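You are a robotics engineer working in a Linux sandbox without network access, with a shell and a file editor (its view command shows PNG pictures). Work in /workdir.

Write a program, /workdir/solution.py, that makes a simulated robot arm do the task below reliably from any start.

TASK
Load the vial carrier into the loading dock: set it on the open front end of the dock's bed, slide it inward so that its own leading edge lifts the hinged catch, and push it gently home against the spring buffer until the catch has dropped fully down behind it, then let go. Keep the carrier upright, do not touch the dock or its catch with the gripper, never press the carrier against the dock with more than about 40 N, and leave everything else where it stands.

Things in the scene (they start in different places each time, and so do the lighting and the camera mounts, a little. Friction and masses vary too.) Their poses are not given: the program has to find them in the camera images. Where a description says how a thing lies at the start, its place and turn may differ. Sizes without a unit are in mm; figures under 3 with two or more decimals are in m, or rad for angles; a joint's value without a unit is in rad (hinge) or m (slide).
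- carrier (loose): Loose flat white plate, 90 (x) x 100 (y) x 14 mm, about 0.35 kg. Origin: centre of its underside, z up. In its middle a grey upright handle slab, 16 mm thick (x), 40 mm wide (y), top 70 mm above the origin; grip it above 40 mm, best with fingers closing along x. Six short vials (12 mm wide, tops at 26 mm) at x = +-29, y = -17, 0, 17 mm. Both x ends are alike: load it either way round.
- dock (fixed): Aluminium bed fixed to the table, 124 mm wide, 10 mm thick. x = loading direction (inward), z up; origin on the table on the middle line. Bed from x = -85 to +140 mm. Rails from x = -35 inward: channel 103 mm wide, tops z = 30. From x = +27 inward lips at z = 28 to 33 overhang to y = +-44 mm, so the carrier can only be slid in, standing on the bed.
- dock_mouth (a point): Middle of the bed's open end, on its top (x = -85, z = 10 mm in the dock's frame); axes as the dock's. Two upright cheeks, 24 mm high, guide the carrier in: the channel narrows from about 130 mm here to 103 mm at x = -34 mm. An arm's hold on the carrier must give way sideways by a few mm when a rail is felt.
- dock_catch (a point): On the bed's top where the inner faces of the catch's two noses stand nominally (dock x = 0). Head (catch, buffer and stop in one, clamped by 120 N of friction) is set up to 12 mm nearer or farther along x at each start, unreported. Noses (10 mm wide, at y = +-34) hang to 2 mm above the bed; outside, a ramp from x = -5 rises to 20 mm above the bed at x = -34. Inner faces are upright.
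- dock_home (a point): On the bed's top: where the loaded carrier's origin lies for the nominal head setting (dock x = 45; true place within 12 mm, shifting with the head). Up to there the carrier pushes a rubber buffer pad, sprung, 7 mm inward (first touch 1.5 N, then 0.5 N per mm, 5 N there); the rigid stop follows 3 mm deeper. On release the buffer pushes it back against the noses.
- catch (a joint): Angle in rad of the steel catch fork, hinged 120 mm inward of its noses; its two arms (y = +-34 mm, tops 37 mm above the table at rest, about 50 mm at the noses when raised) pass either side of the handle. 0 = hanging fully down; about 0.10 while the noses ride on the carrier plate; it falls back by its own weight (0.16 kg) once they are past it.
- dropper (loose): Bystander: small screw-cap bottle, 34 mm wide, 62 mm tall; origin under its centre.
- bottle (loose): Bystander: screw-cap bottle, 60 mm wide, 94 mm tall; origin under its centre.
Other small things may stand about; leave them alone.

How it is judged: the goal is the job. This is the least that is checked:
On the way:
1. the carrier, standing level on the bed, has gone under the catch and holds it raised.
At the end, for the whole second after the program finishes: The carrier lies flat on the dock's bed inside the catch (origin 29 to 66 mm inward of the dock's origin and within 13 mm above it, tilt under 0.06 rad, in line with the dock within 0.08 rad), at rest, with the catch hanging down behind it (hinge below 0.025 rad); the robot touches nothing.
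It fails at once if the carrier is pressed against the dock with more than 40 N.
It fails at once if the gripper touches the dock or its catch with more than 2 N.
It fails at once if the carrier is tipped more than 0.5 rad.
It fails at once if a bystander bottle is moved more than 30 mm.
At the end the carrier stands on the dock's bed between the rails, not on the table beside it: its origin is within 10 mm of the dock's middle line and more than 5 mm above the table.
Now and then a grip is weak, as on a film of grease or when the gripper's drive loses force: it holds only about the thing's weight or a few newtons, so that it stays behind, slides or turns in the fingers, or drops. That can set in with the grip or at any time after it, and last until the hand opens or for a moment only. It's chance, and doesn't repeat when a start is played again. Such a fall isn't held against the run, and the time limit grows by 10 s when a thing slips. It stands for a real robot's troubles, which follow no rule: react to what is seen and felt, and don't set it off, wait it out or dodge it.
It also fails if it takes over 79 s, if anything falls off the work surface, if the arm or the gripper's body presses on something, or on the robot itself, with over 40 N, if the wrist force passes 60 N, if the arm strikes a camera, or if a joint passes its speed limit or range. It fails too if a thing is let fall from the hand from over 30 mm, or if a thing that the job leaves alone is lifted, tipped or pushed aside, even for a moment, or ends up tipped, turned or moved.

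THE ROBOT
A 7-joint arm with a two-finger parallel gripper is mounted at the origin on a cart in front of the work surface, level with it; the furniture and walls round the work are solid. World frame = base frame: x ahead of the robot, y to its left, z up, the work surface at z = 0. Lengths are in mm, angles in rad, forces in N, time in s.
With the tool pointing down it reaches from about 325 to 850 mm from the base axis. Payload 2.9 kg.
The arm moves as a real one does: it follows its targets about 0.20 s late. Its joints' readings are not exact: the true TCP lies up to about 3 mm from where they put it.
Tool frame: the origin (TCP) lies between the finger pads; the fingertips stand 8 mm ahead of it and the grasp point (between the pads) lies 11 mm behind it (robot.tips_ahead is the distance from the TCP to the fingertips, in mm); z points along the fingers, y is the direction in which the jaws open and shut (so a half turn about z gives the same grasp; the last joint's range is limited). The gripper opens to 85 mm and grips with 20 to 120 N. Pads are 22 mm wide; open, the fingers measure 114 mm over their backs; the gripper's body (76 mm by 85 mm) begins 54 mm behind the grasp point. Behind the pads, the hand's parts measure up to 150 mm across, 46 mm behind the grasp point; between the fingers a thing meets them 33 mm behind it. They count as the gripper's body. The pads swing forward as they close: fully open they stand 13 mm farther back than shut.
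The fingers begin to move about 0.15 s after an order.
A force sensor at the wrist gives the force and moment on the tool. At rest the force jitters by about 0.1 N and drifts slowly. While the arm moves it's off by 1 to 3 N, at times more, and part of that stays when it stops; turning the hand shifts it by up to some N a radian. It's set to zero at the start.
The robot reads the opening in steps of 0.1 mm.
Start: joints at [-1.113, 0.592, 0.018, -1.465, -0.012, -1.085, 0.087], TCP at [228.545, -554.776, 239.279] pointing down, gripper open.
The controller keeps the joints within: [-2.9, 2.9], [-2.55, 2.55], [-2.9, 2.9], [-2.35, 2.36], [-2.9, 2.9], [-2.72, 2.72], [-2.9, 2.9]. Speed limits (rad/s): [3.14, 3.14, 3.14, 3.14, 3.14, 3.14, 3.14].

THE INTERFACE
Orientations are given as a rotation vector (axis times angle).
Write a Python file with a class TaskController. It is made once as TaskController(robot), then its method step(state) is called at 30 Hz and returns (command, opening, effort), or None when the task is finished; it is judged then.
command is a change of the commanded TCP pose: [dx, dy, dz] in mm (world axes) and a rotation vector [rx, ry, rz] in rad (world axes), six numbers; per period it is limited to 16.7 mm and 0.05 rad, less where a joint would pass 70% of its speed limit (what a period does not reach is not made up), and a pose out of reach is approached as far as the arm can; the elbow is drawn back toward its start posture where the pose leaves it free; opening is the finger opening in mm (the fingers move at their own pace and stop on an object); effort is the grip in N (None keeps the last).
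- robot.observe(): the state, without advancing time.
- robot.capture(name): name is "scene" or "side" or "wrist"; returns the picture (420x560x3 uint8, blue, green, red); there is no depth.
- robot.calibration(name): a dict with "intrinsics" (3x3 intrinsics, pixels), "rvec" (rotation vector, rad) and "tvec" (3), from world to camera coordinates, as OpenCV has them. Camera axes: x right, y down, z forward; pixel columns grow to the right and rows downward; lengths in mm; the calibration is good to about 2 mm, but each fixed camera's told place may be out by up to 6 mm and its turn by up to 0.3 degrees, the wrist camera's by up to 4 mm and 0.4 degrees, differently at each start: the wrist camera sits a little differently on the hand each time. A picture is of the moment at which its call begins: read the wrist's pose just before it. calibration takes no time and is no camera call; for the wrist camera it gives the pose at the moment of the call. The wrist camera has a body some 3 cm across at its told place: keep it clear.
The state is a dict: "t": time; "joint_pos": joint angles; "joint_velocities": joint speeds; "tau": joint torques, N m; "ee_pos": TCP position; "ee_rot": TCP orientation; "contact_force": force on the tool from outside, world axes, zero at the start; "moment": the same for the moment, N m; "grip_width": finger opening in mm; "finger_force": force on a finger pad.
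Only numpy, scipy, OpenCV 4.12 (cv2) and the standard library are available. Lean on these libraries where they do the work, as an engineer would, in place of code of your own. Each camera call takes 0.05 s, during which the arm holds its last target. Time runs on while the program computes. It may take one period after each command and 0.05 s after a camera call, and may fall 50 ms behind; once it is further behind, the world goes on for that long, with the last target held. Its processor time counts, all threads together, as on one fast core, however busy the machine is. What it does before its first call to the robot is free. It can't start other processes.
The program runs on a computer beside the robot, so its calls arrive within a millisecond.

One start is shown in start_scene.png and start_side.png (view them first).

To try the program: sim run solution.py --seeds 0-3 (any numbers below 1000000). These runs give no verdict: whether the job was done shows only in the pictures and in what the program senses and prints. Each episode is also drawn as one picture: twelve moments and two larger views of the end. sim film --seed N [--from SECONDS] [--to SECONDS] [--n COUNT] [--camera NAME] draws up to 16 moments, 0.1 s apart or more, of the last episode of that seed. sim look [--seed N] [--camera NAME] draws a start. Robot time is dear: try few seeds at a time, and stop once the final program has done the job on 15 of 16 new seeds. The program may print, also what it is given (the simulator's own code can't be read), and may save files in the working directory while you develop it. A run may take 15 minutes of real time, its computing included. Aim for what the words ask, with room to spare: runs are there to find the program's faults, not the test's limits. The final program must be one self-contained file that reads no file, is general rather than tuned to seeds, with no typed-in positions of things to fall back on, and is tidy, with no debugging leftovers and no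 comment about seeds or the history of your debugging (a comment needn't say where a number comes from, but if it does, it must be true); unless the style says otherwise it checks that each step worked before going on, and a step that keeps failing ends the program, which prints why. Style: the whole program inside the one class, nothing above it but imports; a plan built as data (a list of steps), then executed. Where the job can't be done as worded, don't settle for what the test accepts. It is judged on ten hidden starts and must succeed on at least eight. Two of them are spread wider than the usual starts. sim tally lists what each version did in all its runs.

View /workdir/start_scene.png

View /workdir/start_side.png

```bash
cd /workdir; ls -la; sim --help; sim run --help; sim look --help; sim film --help; nproc; python3 -c "import cv2,scipy,sys;print(cv2.__version__,scipy.__version__,sys.version)"
```

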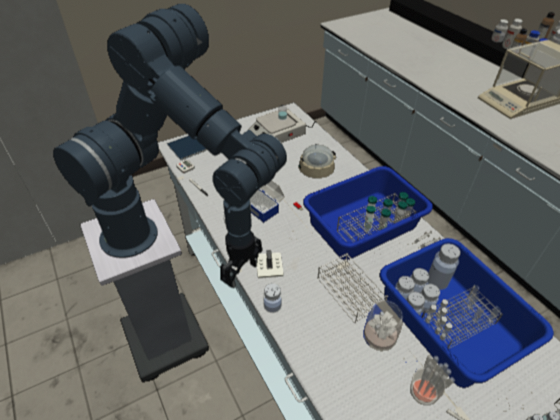

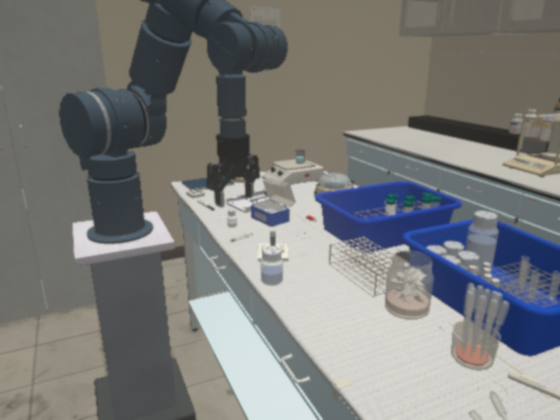

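```text
total 580
drwxr-xr-x  3 agent agent   4096 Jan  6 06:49 .
drwxr-xr-x 23 root  root    4096 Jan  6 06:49 ..
drwxr-xr-x  2 agent agent   4096 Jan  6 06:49 pics
-rw-r--r--  1 agent agent 325465 Jan  1  1970 start_scene.png
-rw-r--r--  1 agent agent 250432 Jan  1  1970 start_side.png
usage: sim [-h] {run,look,film,tally} ...

positional arguments:
  {run,look,film,tally}

options:
  -h, --help            show this help message and exit
usage: sim run [-h] [--seeds SEEDS] [--film] program

positional arguments:
  program

options:
  -h, --help     show this help message and exit
  --seeds SEEDS
  --film
usage: sim look [-h] [--seed SEED] [--camera CAMERA]

options:
  -h, --help       show this help message and exit
  --seed SEED
  --camera CAMERA
usage: sim film [-h] [--seed SEED] [--from START] [--to STOP] [--n N]
                [--camera CAMERA]

options:
  -h, --help       show this help message and exit
  --seed SEED
  --from START
  --to STOP
  --n N
  --camera CAMERA
4
4.12.0 1.16.1 3.13.15 (main, Aug  5 2026, 12:25:43) [GCC 15.3.0]
```

```bash
cd /workdir; for s in 0 1 2 3 4 5; do sim look --seed $s; done; sim look --seed 0 --camera wrist; ls pics
```

```text
picture: /workdir/pics/look_1.png
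picture: /workdir/pics/look_2.png
picture: /workdir/pics/look_3.png
picture: /workdir/pics/look_4.png
picture: /workdir/pics/look_5.png
picture: /workdir/pics/look_6.png
picture: /workdir/pics/look_7.png
look_1.png
look_2.png
look_3.png
look_4.png
look_5.png
look_6.png
look_7.png
```

```bash
cd /workdir; python3 -c "
import cv2,numpy as np
I=[cv2.imread(f'pics/look_{i}.png') for i in range(1,8)]
print([i.shape for i in I])
cv2.imwrite('m.png',np.vstack([np.hstack(I[:3]),np.hstack(I[3:6])]))"
```

View /workdir/m.png

View /workdir/pics/look_7.png

```text
[(420, 560, 3), (420, 560, 3), (420, 560, 3), (420, 560, 3), (420, 560, 3), (420, 560, 3), (420, 560, 3)]
```

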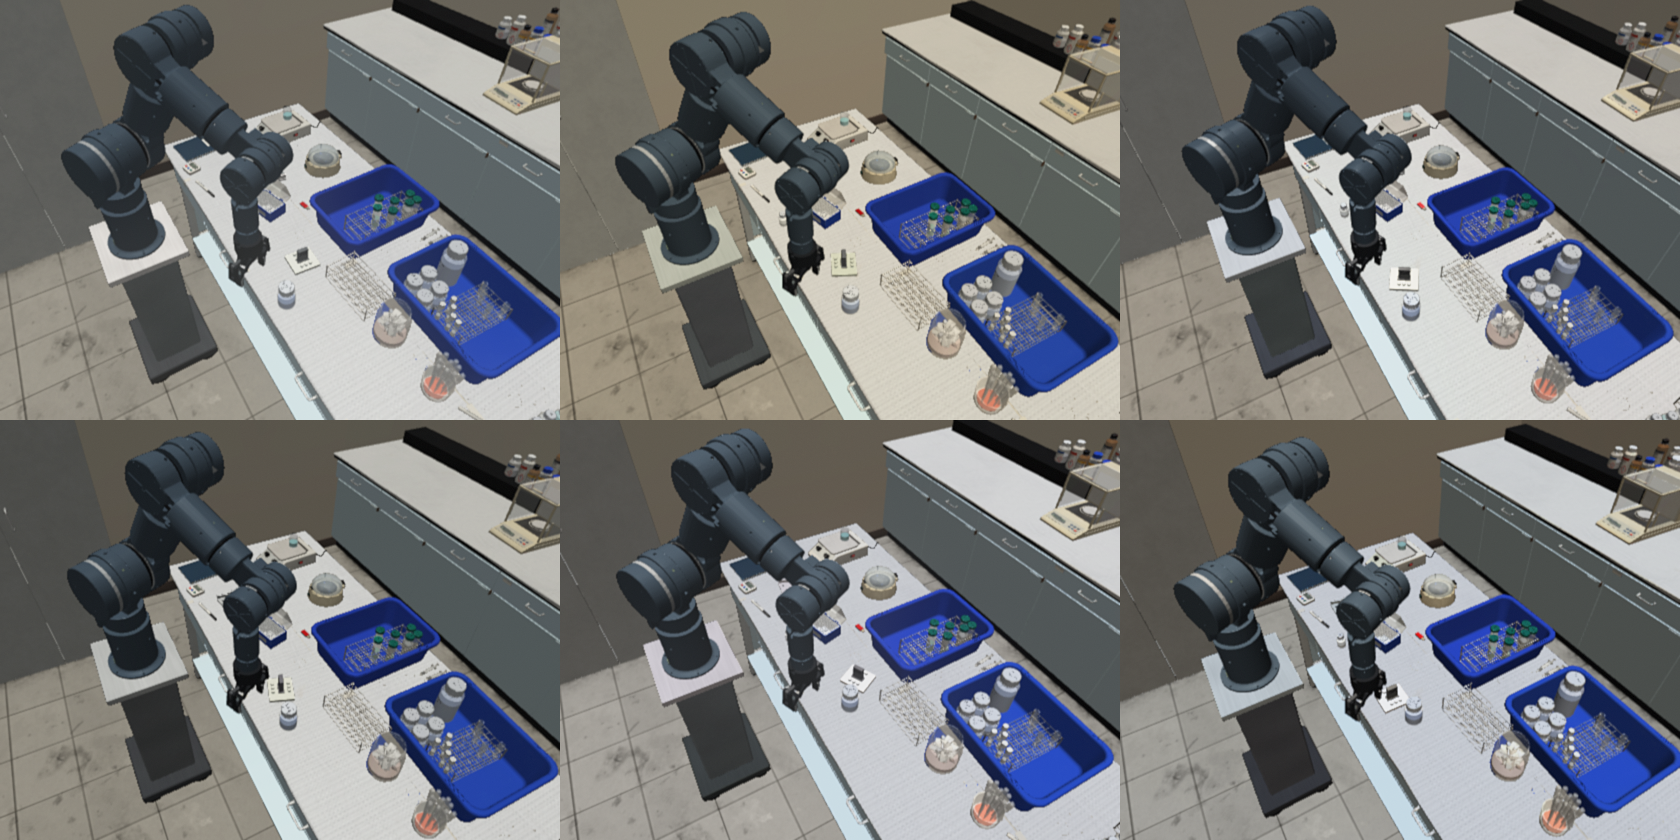

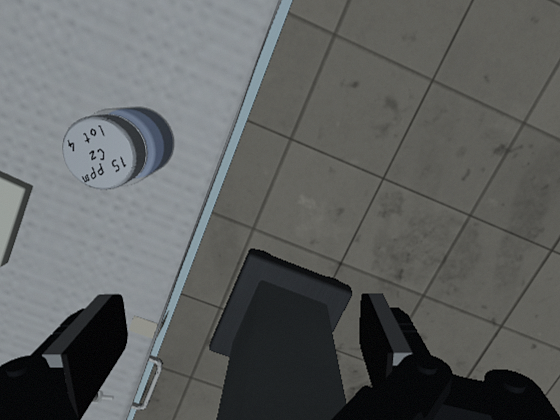

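```bash
cd /workdir; mkdir -p d; cat > p0.py <<'E'
import numpy as np, cv2, pickle
class TaskController:
    def __init__(s, robot):
        s.r=robot
        st=robot.observe(); print(st, robot.tips_ahead, [a for a in dir(robot) if a[0]!='_'])
        D={'st':st}
        for n in ('scene','side','wrist'):
            c=robot.calibration(n); R=cv2.Rodrigues(np.array(c['rvec'],float))[0]
            print(n,c,-R.T@np.array(c['tvec']),R)
            D[n]=(c,robot.capture(n))
        pickle.dump(D,open('d/p0.pkl','wb'))
    def step(s,st): return None
E
sim run p0.py --seeds 0; ls d pics
```

```text
seed 0: ran (1.45 s)
  peaks (forces smoothed over 0.04 s; joint_speed as a share of its limit): {'wrist_N': 0.15, 'joint_speed': 0.0}
  printed:
    {'t': 0.0, 'joint_pos': array([-1.11341033,  0.59200694,  0.01996113, -1.47128706, -0.0105144 ,
           -1.08491377,  0.08722432]), 'joint_velocities': array([-6.13877411e-03, -1.58483225e-03, -4.42480492e-03,  1.79023743e-04,
           -8.01334370e-05,  1.44251852e-03,  6.72088558e-05]), 'tau': array([-1.97383498e-02, -1.26442232e+02, -7.00978034e+00,  2.26176195e+01,
           -1.77418827e+00, -1.03912954e-01,  1.97180095e-02]), 'ee_pos': array([ 228.25123536, -551.35956094,  236.88925998]), 'ee_rot': array([-2.60728913,  1.74403705,  0.00750796]), 'contact_force': array([0., 0., 0.]), 'moment': array([-0.00144246, -0.00093304, -0.00216969]), 'finger_force': 0.0, 'grip_width': 85.35900000000001} 8.0 ['Unreachable', 'calibration', 'capture', 'observe', 'tips_ahead']
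    scene {'intrinsics': array([[432.74190281,   0.        , 276.51504268],
           [  0.        , 432.74190281, 215.17958573],
           [  0.        ,   0.        ,   1.        ]]), 'rvec': array([ 2.27863793, -0.60976866,  0.22300844]), 'tvec': array([-533.7294118 ,   93.72620722, 1663.36722613])} [  -58.52153531 -1252.33979506  1220.10757047] [[ 0.87111581 -0.49048047 -0.02421078]
     [-0.35913102 -0.60265721 -0.71262136]
     [ 0.33493605  0.62947057 -0.70113097]]
    side {'intrinsics': array([[442.99122901,   0.        , 281.31739175],
           [  0.        , 442.99122901, 210.40502258],
           [  0.        ,   0.        ,   1.        ]]), 'rvec': array([ 1.86955888, -0.4564951 ,  0.29065398]), 'tvec': array([-545.80682563,   73.79519038, 1500.87961777])} [ -121.14606925 -1491.7665313    562.09135739] [[ 0.89433368 -0.4468522  -0.02214465]
     [-0.16899171 -0.29156322 -0.94150554]
     [ 0.41425726  0.84576238 -0.33626913]]
    wrist {'intrinsics': array([[397.20874427,   0.        , 285.81838399],
           [  0.        , 397.20874427, 216.90054183],
           [  0.        ,   0.        ,   1.        ]]), 'rvec': array([-0.59334539,  2.99031259,  0.45670676]), 'tvec': array([-18.17941334, 531.1046673 , 554.61457541])} [ 240.02826172 -628.41888536  370.77772864] [[-9.24229322e-01 -3.81837830e-01  1.79264845e-04]
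     [-3.64376812e-01  8.82105499e-01  2.98528772e-01]
     [-1.14147709e-01  2.75843724e-01 -9.54400618e-01]]
1 run
d:
p0.pkl

pics:
look_1.png
look_2.png
look_3.png
look_4.png
look_5.png
look_6.png
look_7.png
```

```bash
cd /workdir; cat > u.py <<'E'
import numpy as np, cv2, pickle
from scipy.spatial.transform import Rotation as Rot
def proj(c,P):
    return cv2.projectPoints(np.asarray(P,float).reshape(-1,3),np.array(c['rvec']),np.array(c['tvec']),np.array(c['intrinsics']),None)[0].reshape(-1,2)
def ortho(c,im,x0,x1,y0,y1,z=0,s=1):
    X,Y=np.meshgrid(np.arange(x0,x1,s),np.arange(y1,y0,-s))
    uv=proj(c,np.c_[X.ravel(),Y.ravel(),np.full(X.size,z)]).astype('f4')
    return cv2.remap(im,uv[:,0].reshape(X.shape),uv[:,1].reshape(X.shape),cv2.INTER_LINEAR)
E
python3 -c "
from u import *
D=pickle.load(open('d/p0.pkl','rb'))
st=D['st'];Rt=Rot.from_rotvec(st['ee_rot']).as_matrix();print(Rt)
c=D['wrist'][0];R=cv2.Rodrigues(c['rvec'])[0];C=-R.T@c['tvec']
print(Rt.T@(C-st['ee_pos']),Rt.T@R.T)
o=[ortho(*D[n],100,900,-800,400,0,1.25) for n in ('scene','side')]
for i in o:
  for x in range(100,900,100):
    for y in range(-800,400,100): cv2.circle(i,(int((x-100)/1.25),int((400-y)/1.25)),2,(0,0,255) if y else (0,255,0),-1)
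cv2.imwrite('m.png',np.hstack(o))"
```

View /workdir/m.png

```text
[[ 0.38174719 -0.92426582 -0.00132874]
 [-0.92424301 -0.38174729  0.00662334]
 [-0.00662897 -0.00130037 -0.99997718]]
[  74.82984636   18.35798144 -134.41145219] [[ 8.78065989e-05 -9.56358602e-01 -2.92195511e-01]
 [ 9.99998901e-01 -3.48546285e-04  1.44130120e-03]
 [-1.48024446e-03 -2.92195317e-01  9.56357520e-01]]
```

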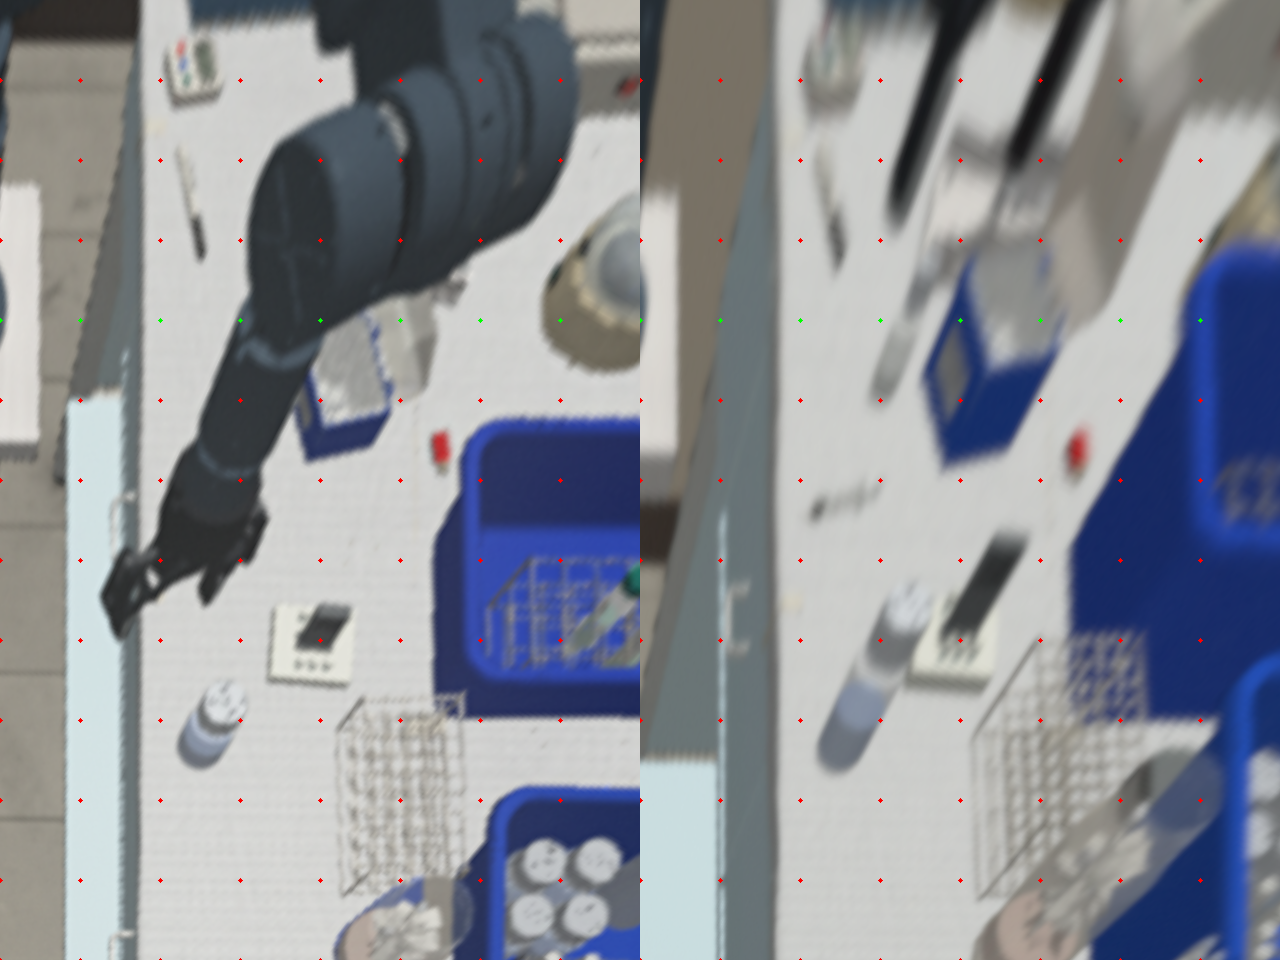

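```bash
cd /workdir; cat > p1.py <<'E'
import numpy as np, cv2, pickle, time
from scipy.spatial.transform import Rotation as Rot
class TaskController:
    def __init__(s, robot):
        s.r=robot; s.g=s.run(); s.st=robot.observe()
        s.p=s.st['ee_pos'].copy(); s.R=Rot.from_rotvec(s.st['ee_rot'])
    def move(s,p,yaw):
        R=Rot.from_euler('z',yaw)*Rot.from_euler('x',np.pi)
        d=np.array(p)-s.p; w=(R*s.R.inv()).as_rotvec()
        n=int(30*max(np.linalg.norm(d)/200,np.linalg.norm(w)/0.8,.5))
        u=np.linspace(0,1,n+1); u=np.diff(u*u*(3-2*u))
        for k in u: yield np.r_[d*k,w*k]
        s.p=np.array(p,float); s.R=R
        for k in range(15): yield np.zeros(6)
        print(s.st['t'],p,s.st['ee_pos'].round(1),(Rot.from_rotvec(s.st['ee_rot'])*R.inv()).as_rotvec().round(4),s.st['joint_pos'].round(2),s.st['contact_force'].round(2))
    def snap(s,n):
        s.D.append((n,s.r.observe(),s.r.calibration(n),s.r.capture(n)))
    def run(s):
        s.D=[]
        s.snap('scene');s.snap('side')
        for p,y in [((450,-380,300),0),((470,-130,300),0),((470,100,300),0),((470,100,180),0)]:
            yield from s.move(p,y); s.snap('wrist'); s.snap('scene');s.snap('side')
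        pickle.dump(s.D,open('d/p1_%d.pkl'%time.time_ns(),'wb'))
    def step(s,st):
        s.st=st
        c=next(s.g,None)
        return None if c is None else (c,85,None)
E
sim run p1.py --seeds 0-3; ls d pics; python3 -c "
from u import *
import glob
F=sorted(glob.glob('d/p1_*'))
cv2.imwrite('m.png',np.vstack([np.hstack([d[3] for d in pickle.load(open(f,'rb')) if d[0]=='wrist']) for f in F]))"
```

View /workdir/m.png

```text
seed 0: ran (8.43 s)
  peaks (forces smoothed over 0.04 s; joint_speed as a share of its limit): {'wrist_N': 1.9, 'joint_speed': 0.22}
  printed:
    2.0667 (450, -380, 300) [ 449.9 -385.1  305.9] [-0.0093 -0.0086  0.001 ] [-0.78  0.45  0.23 -1.49 -0.11 -1.2  -0.53] [-1.33 -1.03 -0.32]
    3.95 (470, -130, 300) [ 468.2 -133.8  302.9] [-0.0016 -0.0054 -0.0035] [-0.26  0.29  0.1  -1.75 -0.03 -1.09 -0.15] [-1.36 -0.35 -0.19]
    5.7333 (470, 100, 300) [471.3  96.2 302.3] [-0.0016 -0.0091 -0.0015] [ 0.23  0.28  0.09 -1.77 -0.03 -1.08  0.33] [-1.   -0.86  0.46]
    6.9833 (470, 100, 180) [471.4  96.9 184.5] [-0.0008 -0.0092 -0.0007] [ 0.3   0.46  0.   -1.89 -0.01 -0.78  0.31] [-1.34 -0.4   0.27]
seed 1: ran (8.43 s)
  peaks (forces smoothed over 0.04 s; joint_speed as a share of its limit): {'wrist_N': 1.9, 'joint_speed': 0.22}
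  printed:
    2.0667 (450, -380, 300) [ 449.9 -385.1  305.9] [-0.0093 -0.0085  0.001 ] [-0.78  0.45  0.23 -1.49 -0.11 -1.2  -0.53] [0.07 1.08 0.  ]
    3.95 (470, -130, 300) [ 468.2 -133.8  302.9] [-0.0016 -0.0053 -0.0035] [-0.26  0.29  0.1  -1.75 -0.03 -1.09 -0.15] [ 0.06  0.86 -0.59]
    5.7333 (470, 100, 300) [471.3  96.2 302.3] [-0.0016 -0.0091 -0.0016] [ 0.23  0.28  0.09 -1.77 -0.03 -1.08  0.33] [ 0.21  1.24 -0.01]
    6.9833 (470, 100, 180) [471.4  96.9 184.5] [-0.0008 -0.0092 -0.0006] [ 0.3   0.46  0.   -1.89 -0.01 -0.78  0.31] [ 0.41  1.   -0.01]
seed 2: ran (8.43 s)
  peaks (forces smoothed over 0.04 s; joint_speed as a share of its limit): {'wrist_N': 1.9, 'joint_speed': 0.22}
  printed:
    2.0667 (450, -380, 300) [ 449.9 -385.1  305.9] [-0.0093 -0.0085  0.0009] [-0.78  0.45  0.23 -1.49 -0.11 -1.2  -0.53] [ 0.2  -0.14 -0.34]
    3.95 (470, -130, 300) [ 468.2 -133.8  302.9] [-0.0016 -0.0053 -0.0035] [-0.26  0.29  0.1  -1.75 -0.03 -1.09 -0.15] [0.25 0.46 0.3 ]
    5.7333 (470, 100, 300) [471.3  96.3 302.3] [-0.0016 -0.0091 -0.0016] [ 0.23  0.28  0.09 -1.77 -0.03 -1.08  0.33] [ 0.18 -0.01  0.13]
    6.9833 (470, 100, 180) [471.4  96.9 184.5] [-0.0008 -0.0092 -0.0007] [ 0.3   0.46  0.   -1.89 -0.01 -0.78  0.31] [0.29 0.22 0.36]
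seed 3: ran (8.43 s)
  peaks (forces smoothed over 0.04 s; joint_speed as a share of its limit): {'wrist_N': 1.9, 'joint_speed': 0.22}
  printed:
    2.0667 (450, -380, 300) [ 449.9 -385.1  305.9] [-0.0093 -0.0085  0.001 ] [-0.78  0.45  0.23 -1.49 -0.11 -1.2  -0.53] [-1.06 -0.26  0.23]
    3.95 (470, -130, 300) [ 468.2 -133.8  302.9] [-0.0016 -0.0053 -0.0034] [-0.26  0.29  0.1  -1.75 -0.03 -1.09 -0.15] [-0.09  0.01 -0.06]
    5.7333 (470, 100, 300) [471.3  96.3 302.3] [-0.0016 -0.0091 -0.0015] [ 0.23  0.28  0.09 -1.77 -0.03 -1.08  0.33] [-0.46 -0.07  0.29]
    6.9833 (470, 100, 180) [471.4  96.9 184.5] [-0.0008 -0.0093 -0.0006] [ 0.3   0.46  0.   -1.89 -0.01 -0.78  0.31] [-0.21  0.3  -0.17]
seed 0 drawn, picture: /workdir/pics/film_5_0.png
seed 1 drawn, picture: /workdir/pics/film_5_1.png
seed 2 drawn, picture: /workdir/pics/film_5_2.png
seed 3 drawn, picture: /workdir/pics/film_5_3.png
4 run
d:
p0.pkl
p1_1799218264579093795.pkl
p1_1799218264868108222.pkl
p1_1799218265167337326.pkl
p1_1799218268064964668.pkl

pics:
film_5_0.png
film_5_1.png
film_5_2.png
film_5_3.png
look_1.png
look_2.png
look_3.png
look_4.png
look_5.png
look_6.png
look_7.png
```

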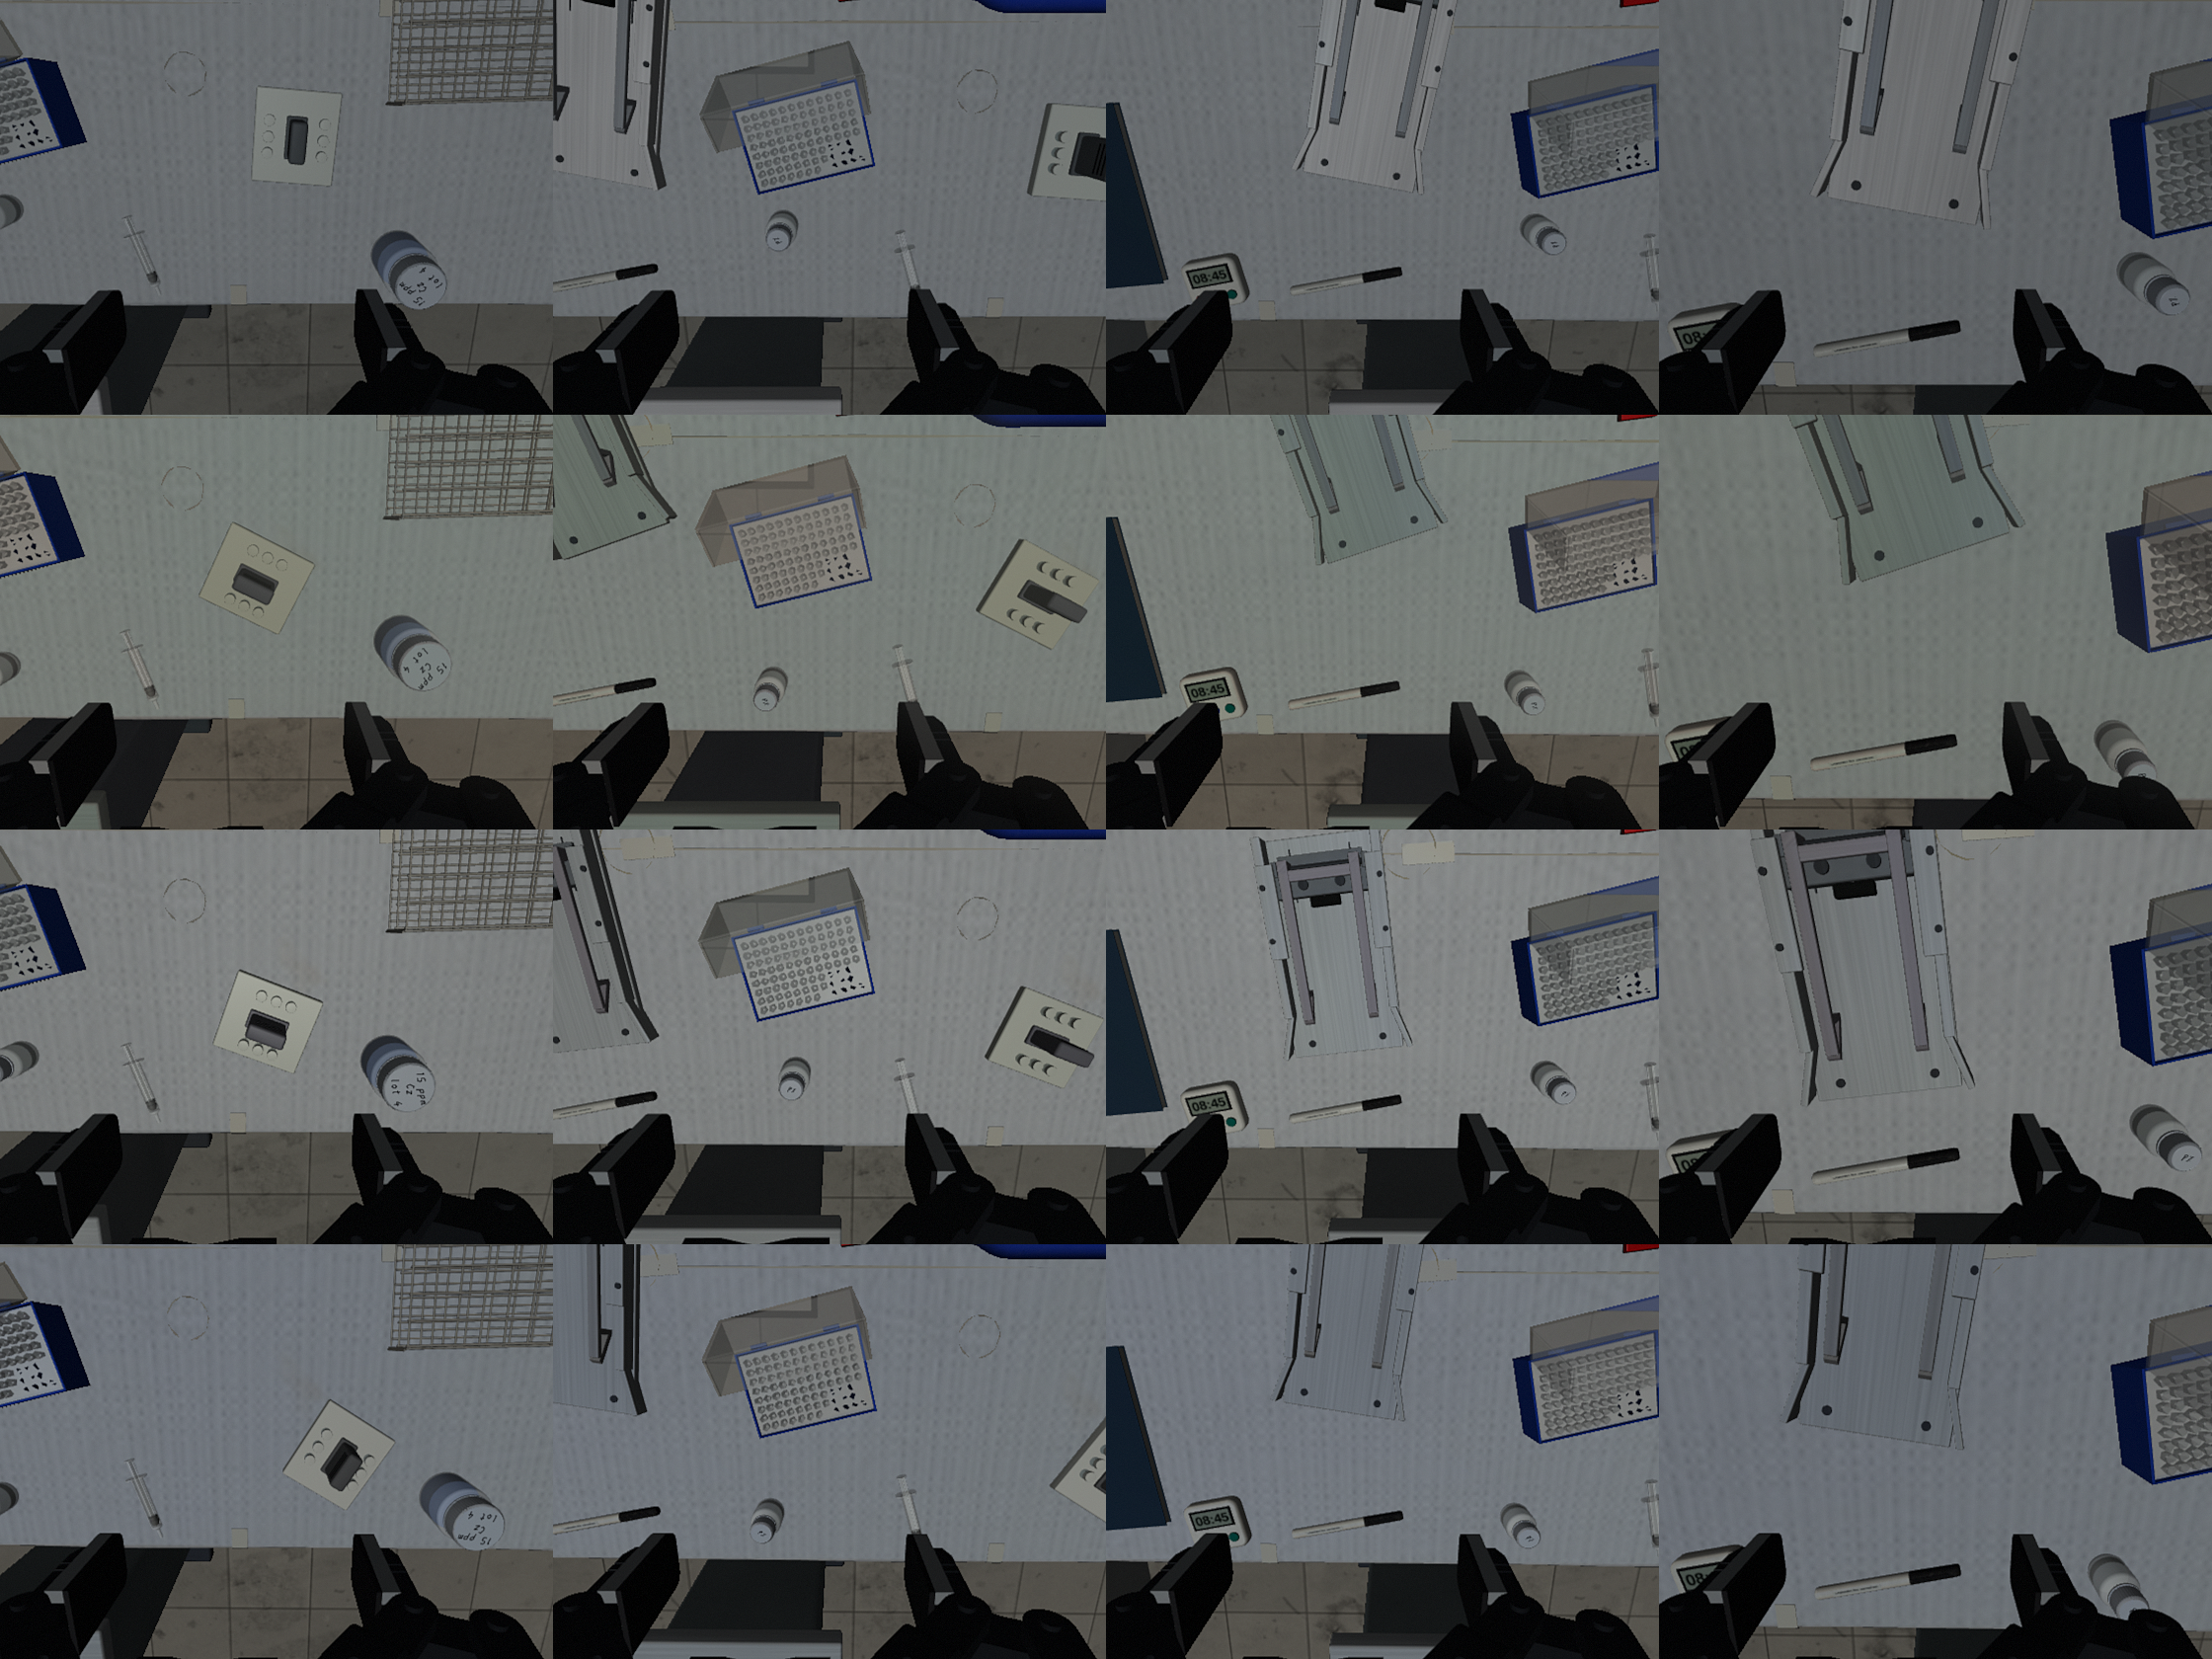

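```bash
cd /workdir; python3 -c "
from u import *
import glob
F=sorted(glob.glob('d/p1_*'))
W=[[d for d in pickle.load(open(f,'rb')) if d[0]=='wrist'] for f in F]
g=lambda i:cv2.convertScaleAbs(i,alpha=1.6)
z=lambda i,k:cv2.resize(g(i),None,fx=k,fy=k,interpolation=cv2.INTER_CUBIC)
cv2.imwrite('m.png',np.hstack([z(W[2][3][3][:300,60:360],3),z(W[2][2][3][:240,120:360],3.75)]))
cv2.imwrite('m2.png',np.vstack([np.hstack([z(W[0][0][3][70:210,230:370],4),z(W[1][0][3][100:240,190:330],4),z(W[3][0][3][140:280,270:410],4)]),np.hstack([z(W[0][1][3][80:220,420:560],4),z(W[1][1][3][110:250,420:560],4),z(W[2][1][3][140:280,420:560],4)])]))
"
```

View /workdir/m.png

View /workdir/m2.png

View /workdir/pics/film_5_2.png

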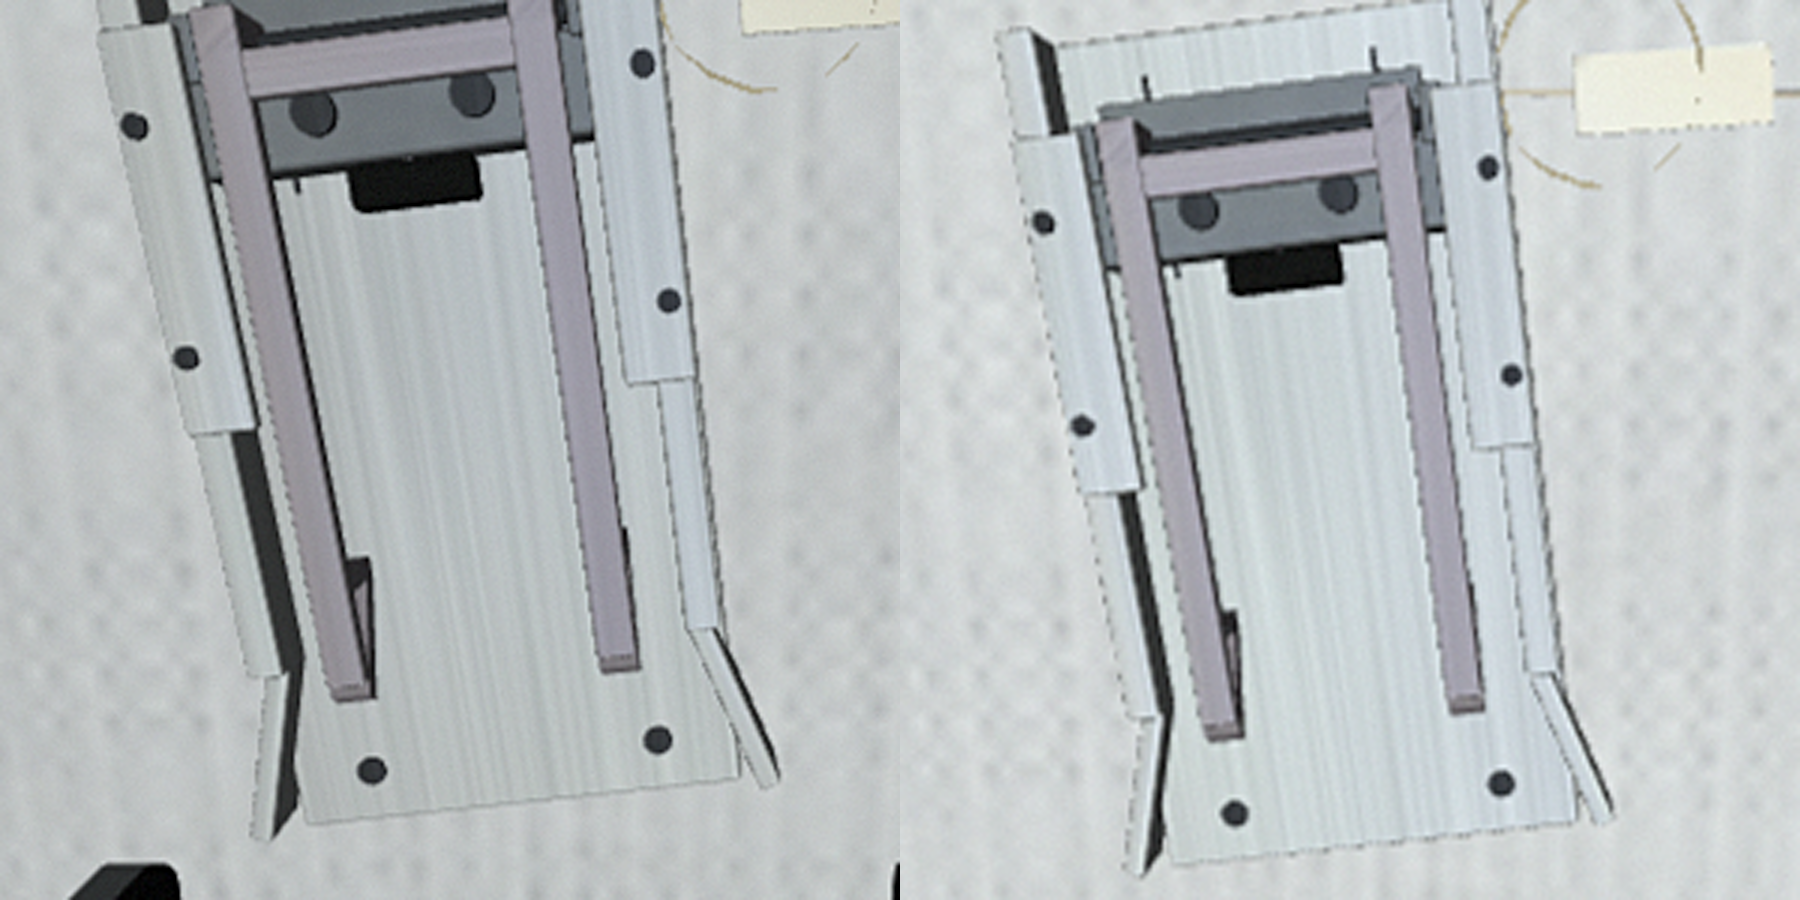

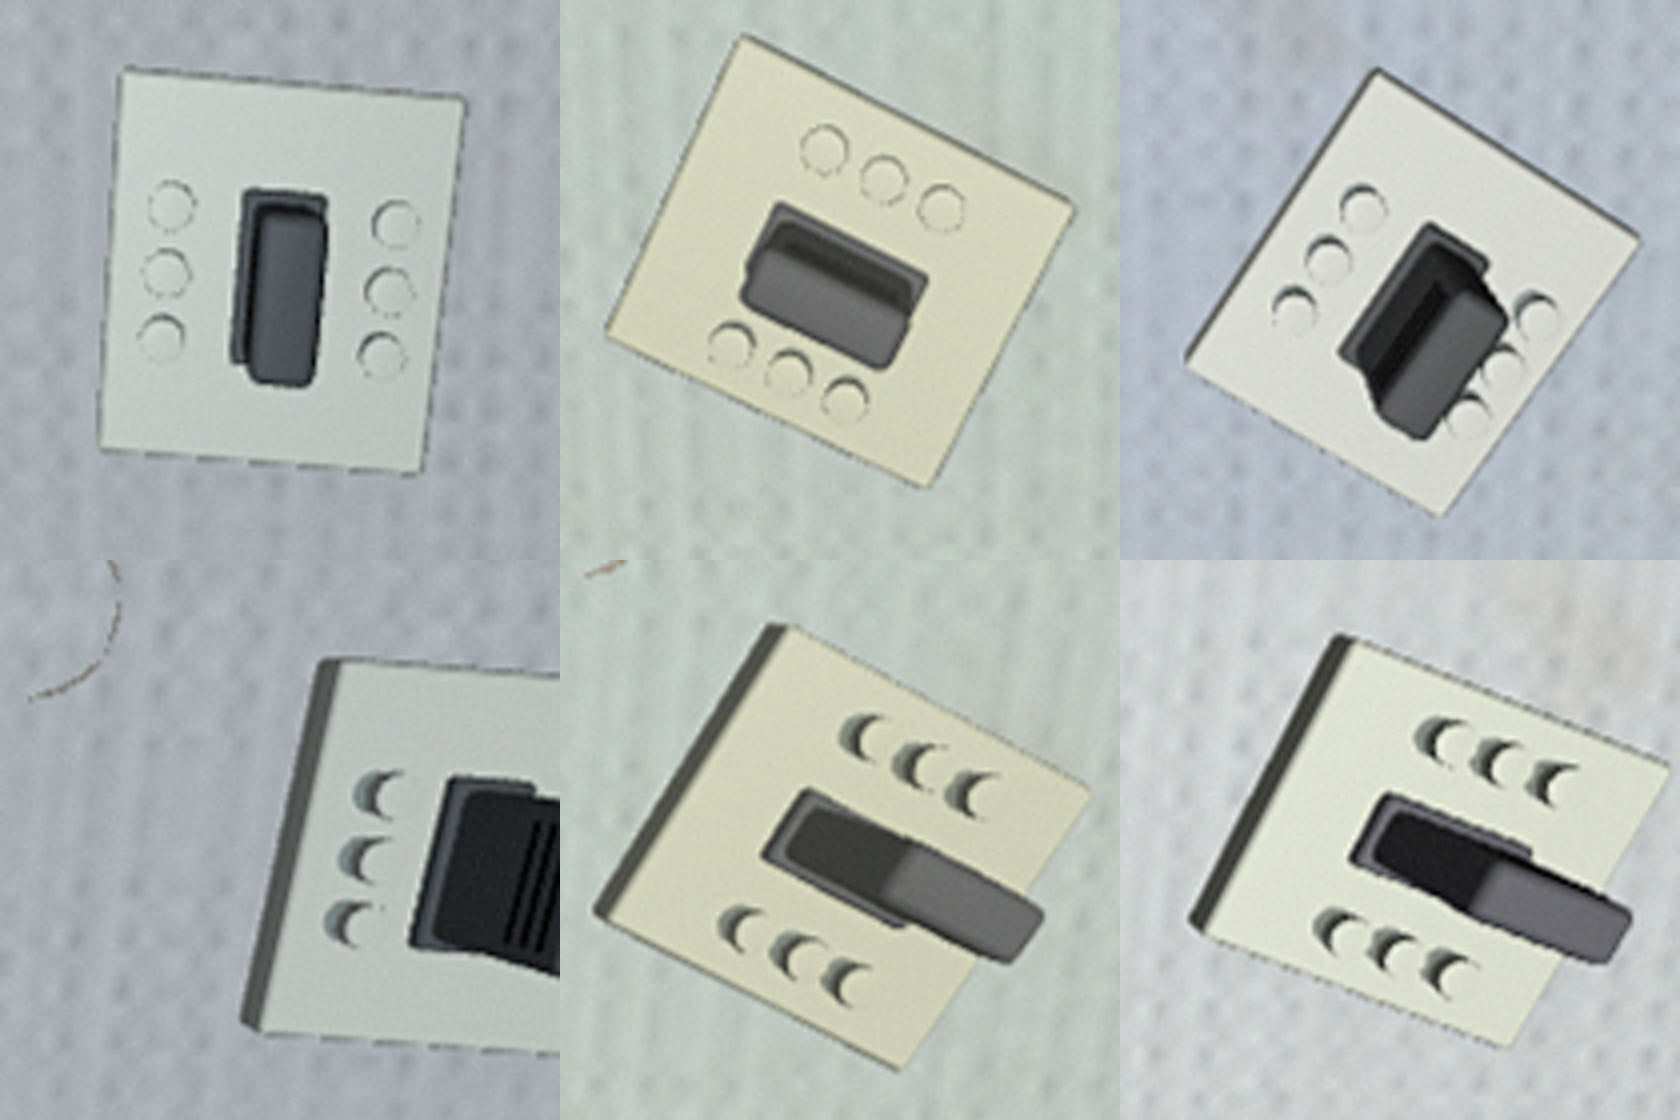

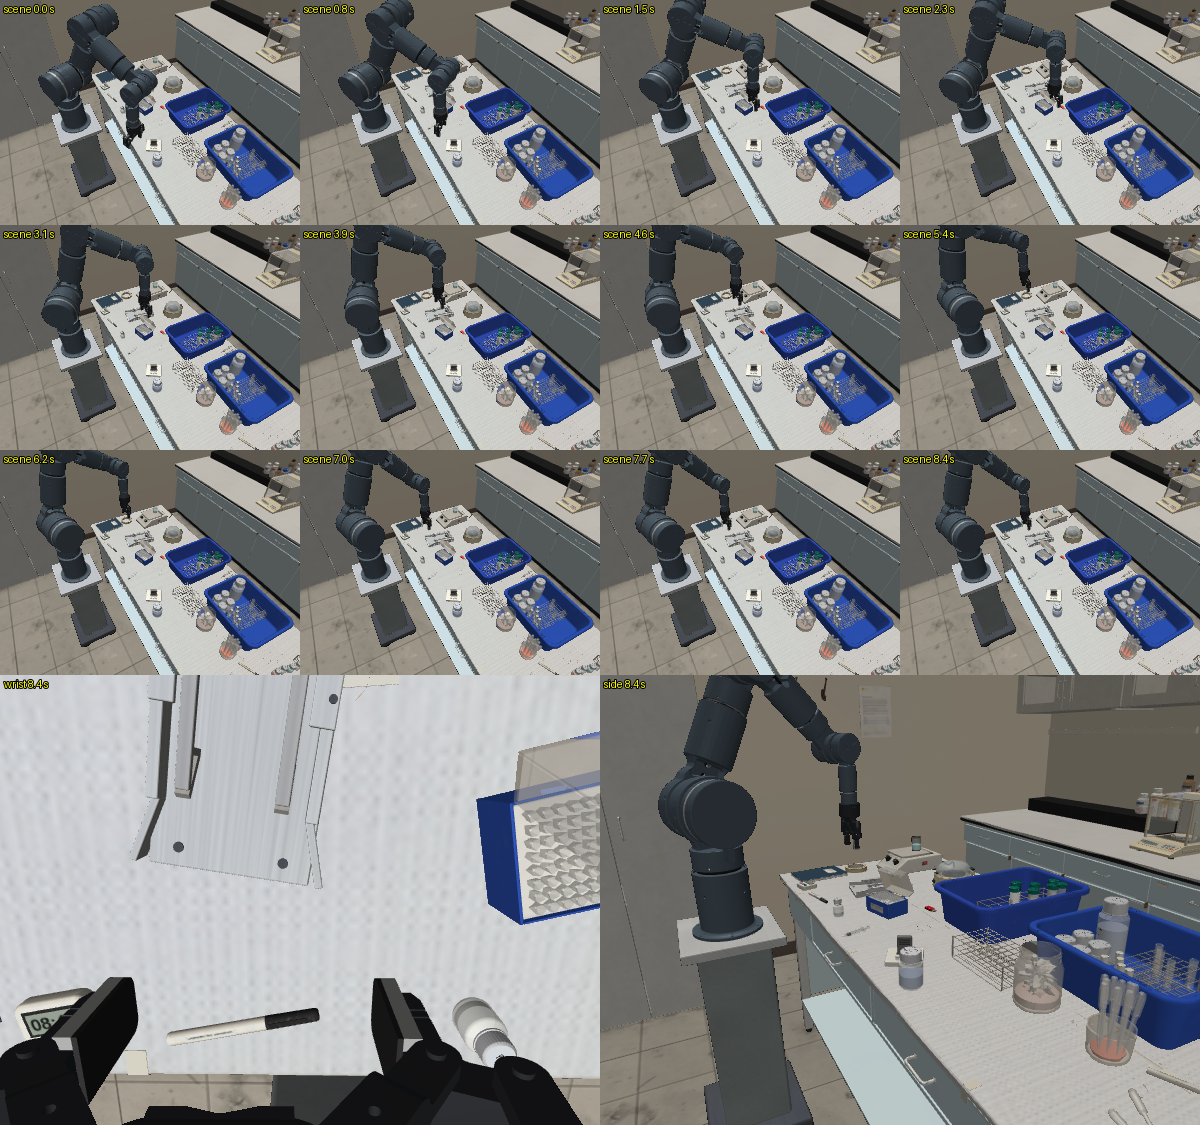

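```bash
cd /workdir; cat > a1.py <<'E'
from u import *
import glob
from scipy.optimize import least_squares
F=sorted(glob.glob('d/p1_*'))
W=[[d for d in pickle.load(open(f,'rb')) if d[0]=='wrist'] for f in F]
def blobs(im):
    g=cv2.cvtColor(im,cv2.COLOR_BGR2GRAY).astype('f4')
    bg=cv2.medianBlur(g.astype('u1'),25).astype('f4')
    n,l,s,c=cv2.connectedComponentsWithStats((g<0.65*bg).astype('u1'))
    return [(c[i],s[i,4]) for i in range(1,n) if 15<s[i,4]<150 and abs(s[i,2]-s[i,3])<=2 and s[i,4]>.6*s[i,2]*s[i,3]]
def back(c,uv,z):
    R=cv2.Rodrigues(c['rvec'])[0];C=-R.T@c['tvec'];d=R.T@np.linalg.solve(c['intrinsics'],[*uv,1]);return C+d*(z-C[2])/d[2]
for k,w in enumerate(W):
  print(k,w[2][2]['intrinsics'].ravel().round(1))
  for j in (2,3):
    for uv,a in blobs(w[j][3]): print(k,j,uv.round(1),a,back(w[j][2],uv,10)[:2].round(1),back(w[j][2],uv,33)[:2].round(1))
E
python3 a1.py
```

```text
0 [397.2   0.  285.8   0.  397.2 216.9   0.    0.    1. ]
0 2 [332.7   5.8] 29 [632.  31.] [627.3  33.5]
0 2 [347.7  12.7] 30 [625.9  16.1] [621.5  19.5]
0 2 [218.3  44.6] 29 [597.3 143.7] [594.5 140.1]
0 2 [335.3  69.4] 29 [574.   26.5] [572.4  29.3]
0 2 [536.4 148.7] 19 [ 493.9 -191.4] [ 496.7 -176.9]
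0 2 [537.6 157.2] 23 [ 484.9 -194.3] [ 488.1 -179.7]
0 2 [220.9 164. ] 43 [478.3 146.8] [481.8 143.1]
0 2 [538.1 165.9] 17 [ 475.5 -196.5] [ 479.2 -181.8]
0 2 [529.2 168.5] 19 [ 472.6 -187.3] [ 476.5 -173. ]
0 2 [293.9 178. ] 41 [462.7  68. ] [467.2  68.5]
0 2 [110.7 278.9] 34 [343.1 282.6] [354.  271.6]
0 2 [ 90.9 282.3] 39 [338.8 306.4] [349.9 294.1]
0 3 [190.8  21. ] 63 [598.5 145.2] [594.5 140.3]
0 3 [358.1  57.1] 60 [574.5  25.3] [572.4  29.3]
0 3 [199.3 187.3] 81 [478.1 146.7] [483.1 141.6]
0 3 [298.  206.2] 76 [462.5  68.1] [468.6  68.9]
1 [397.2   0.  285.8   0.  397.2 216.9   0.    0.    1. ]
1 2 [176.6  17.4] 30 [621.9 183.1] [617.8 177.4]
1 2 [311.7 106. ] 42 [538.4  49.8] [538.7  51.3]
1 2 [239.  130.7] 42 [513.4 126. ] [515.1 123.4]
1 2 [533.6 148.2] 19 [ 494.5 -188.3] [ 497.2 -174. ]
1 2 [535.  156.8] 22 [ 485.3 -191.5] [ 488.5 -177. ]
1 2 [535.5 165.6] 17 [ 475.8 -193.6] [ 479.5 -179. ]
1 2 [526.2 167.9] 19 [ 473.2 -184. ] [ 477.1 -169.9]
1 2 [108.6 277.9] 34 [344.4 284.9] [355.2 273.7]
1 2 [125.3 296.7] 78 [319.9 268.2] [332.  257.9]
1 3 [322.4 108.6] 83 [538.4  50.3] [538.9  52.4]
1 3 [222.7 142.3] 82 [513.5 126.5] [515.8 122.9]
2 [397.2   0.  285.8   0.  397.2 216.9   0.    0.    1. ]
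2 2 [276.4  44.4] 28 [597.4  85.9] [594.6  85.5]
2 2 [199.2  55.6] 91 [587.1 163.3] [584.9 158.7]
2 2 [157.6  59.1] 31 [584.  205.2] [581.9 198.3]
2 2 [282.6  99.6] 25 [544.8  79.9] [544.8  79.8]
2 2 [168.3 113.3] 27 [531.3 198.9] [532.  192.4]
2 2 [537. 147.] 22 [ 495.7 -191.7] [ 498.4 -177.2]
2 2 [538.2 155.6] 26 [ 486.6 -194.7] [ 489.7 -180. ]
2 2 [529.4 166.8] 20 [ 474.5 -187.3] [ 478.3 -173. ]
2 2 [279.9 208.6] 38 [428.2  83.4] [434.4  83.1]
2 2 [209.  216.6] 39 [419.1 162.9] [425.9 158.4]
2 2 [126.6 295.7] 73 [321.2 266.5] [333.3 256.4]
2 3 [273.6  20.6] 62 [598.7  86.5] [594.7  85.9]
2 3 [104.4  41.8] 70 [584.9 208.2] [581.9 198.5]
2 3 [282.4  99.8] 51 [544.8  80.4] [544.8  80.3]
2 3 [121.6 118.9] 56 [531.  202.2] [532. 193.]
2 3 [278.9 246.3] 70 [428.1  83.7] [436.8  83.3]
2 3 [183.5 256.4] 72 [419.2 163.5] [428.5 157.2]
3 [397.2   0.  285.8   0.  397.2 216.9   0.    0.    1. ]
3 2 [189.5  26.9] 33 [613.4 171.2] [609.7 166.2]
3 2 [308.7  47.4] 29 [594.6  53.7] [591.9  55. ]
3 2 [200.2 149.2] 43 [494.1 168.1] [496.8 163.2]
3 2 [538.  150.3] 22 [ 492.2 -193.4] [ 495.1 -178.8]
3 2 [274.1 161.1] 41 [481.2  89.3] [484.6  88.7]
3 2 [539.6 167.6] 16 [ 473.5 -198.5] [ 477.4 -183.6]
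3 2 [530.6 170.1] 21 [ 470.9 -189.1] [ 474.8 -174.8]
3 2 [101.1 279. ] 44 [343.  293.9] [353.9 282.3]
3 2 [129.5 295.8] 73 [321. 263.] [333.  253.1]
3 3 [318.8  25.8] 63 [595.3  54.4] [591.6  56.2]
3 3 [169.5 167.7] 83 [493.8 169. ] [497.6 162.3]
3 3 [269.9 183.5] 79 [481.1  90.5] [485.9  89.6]
```

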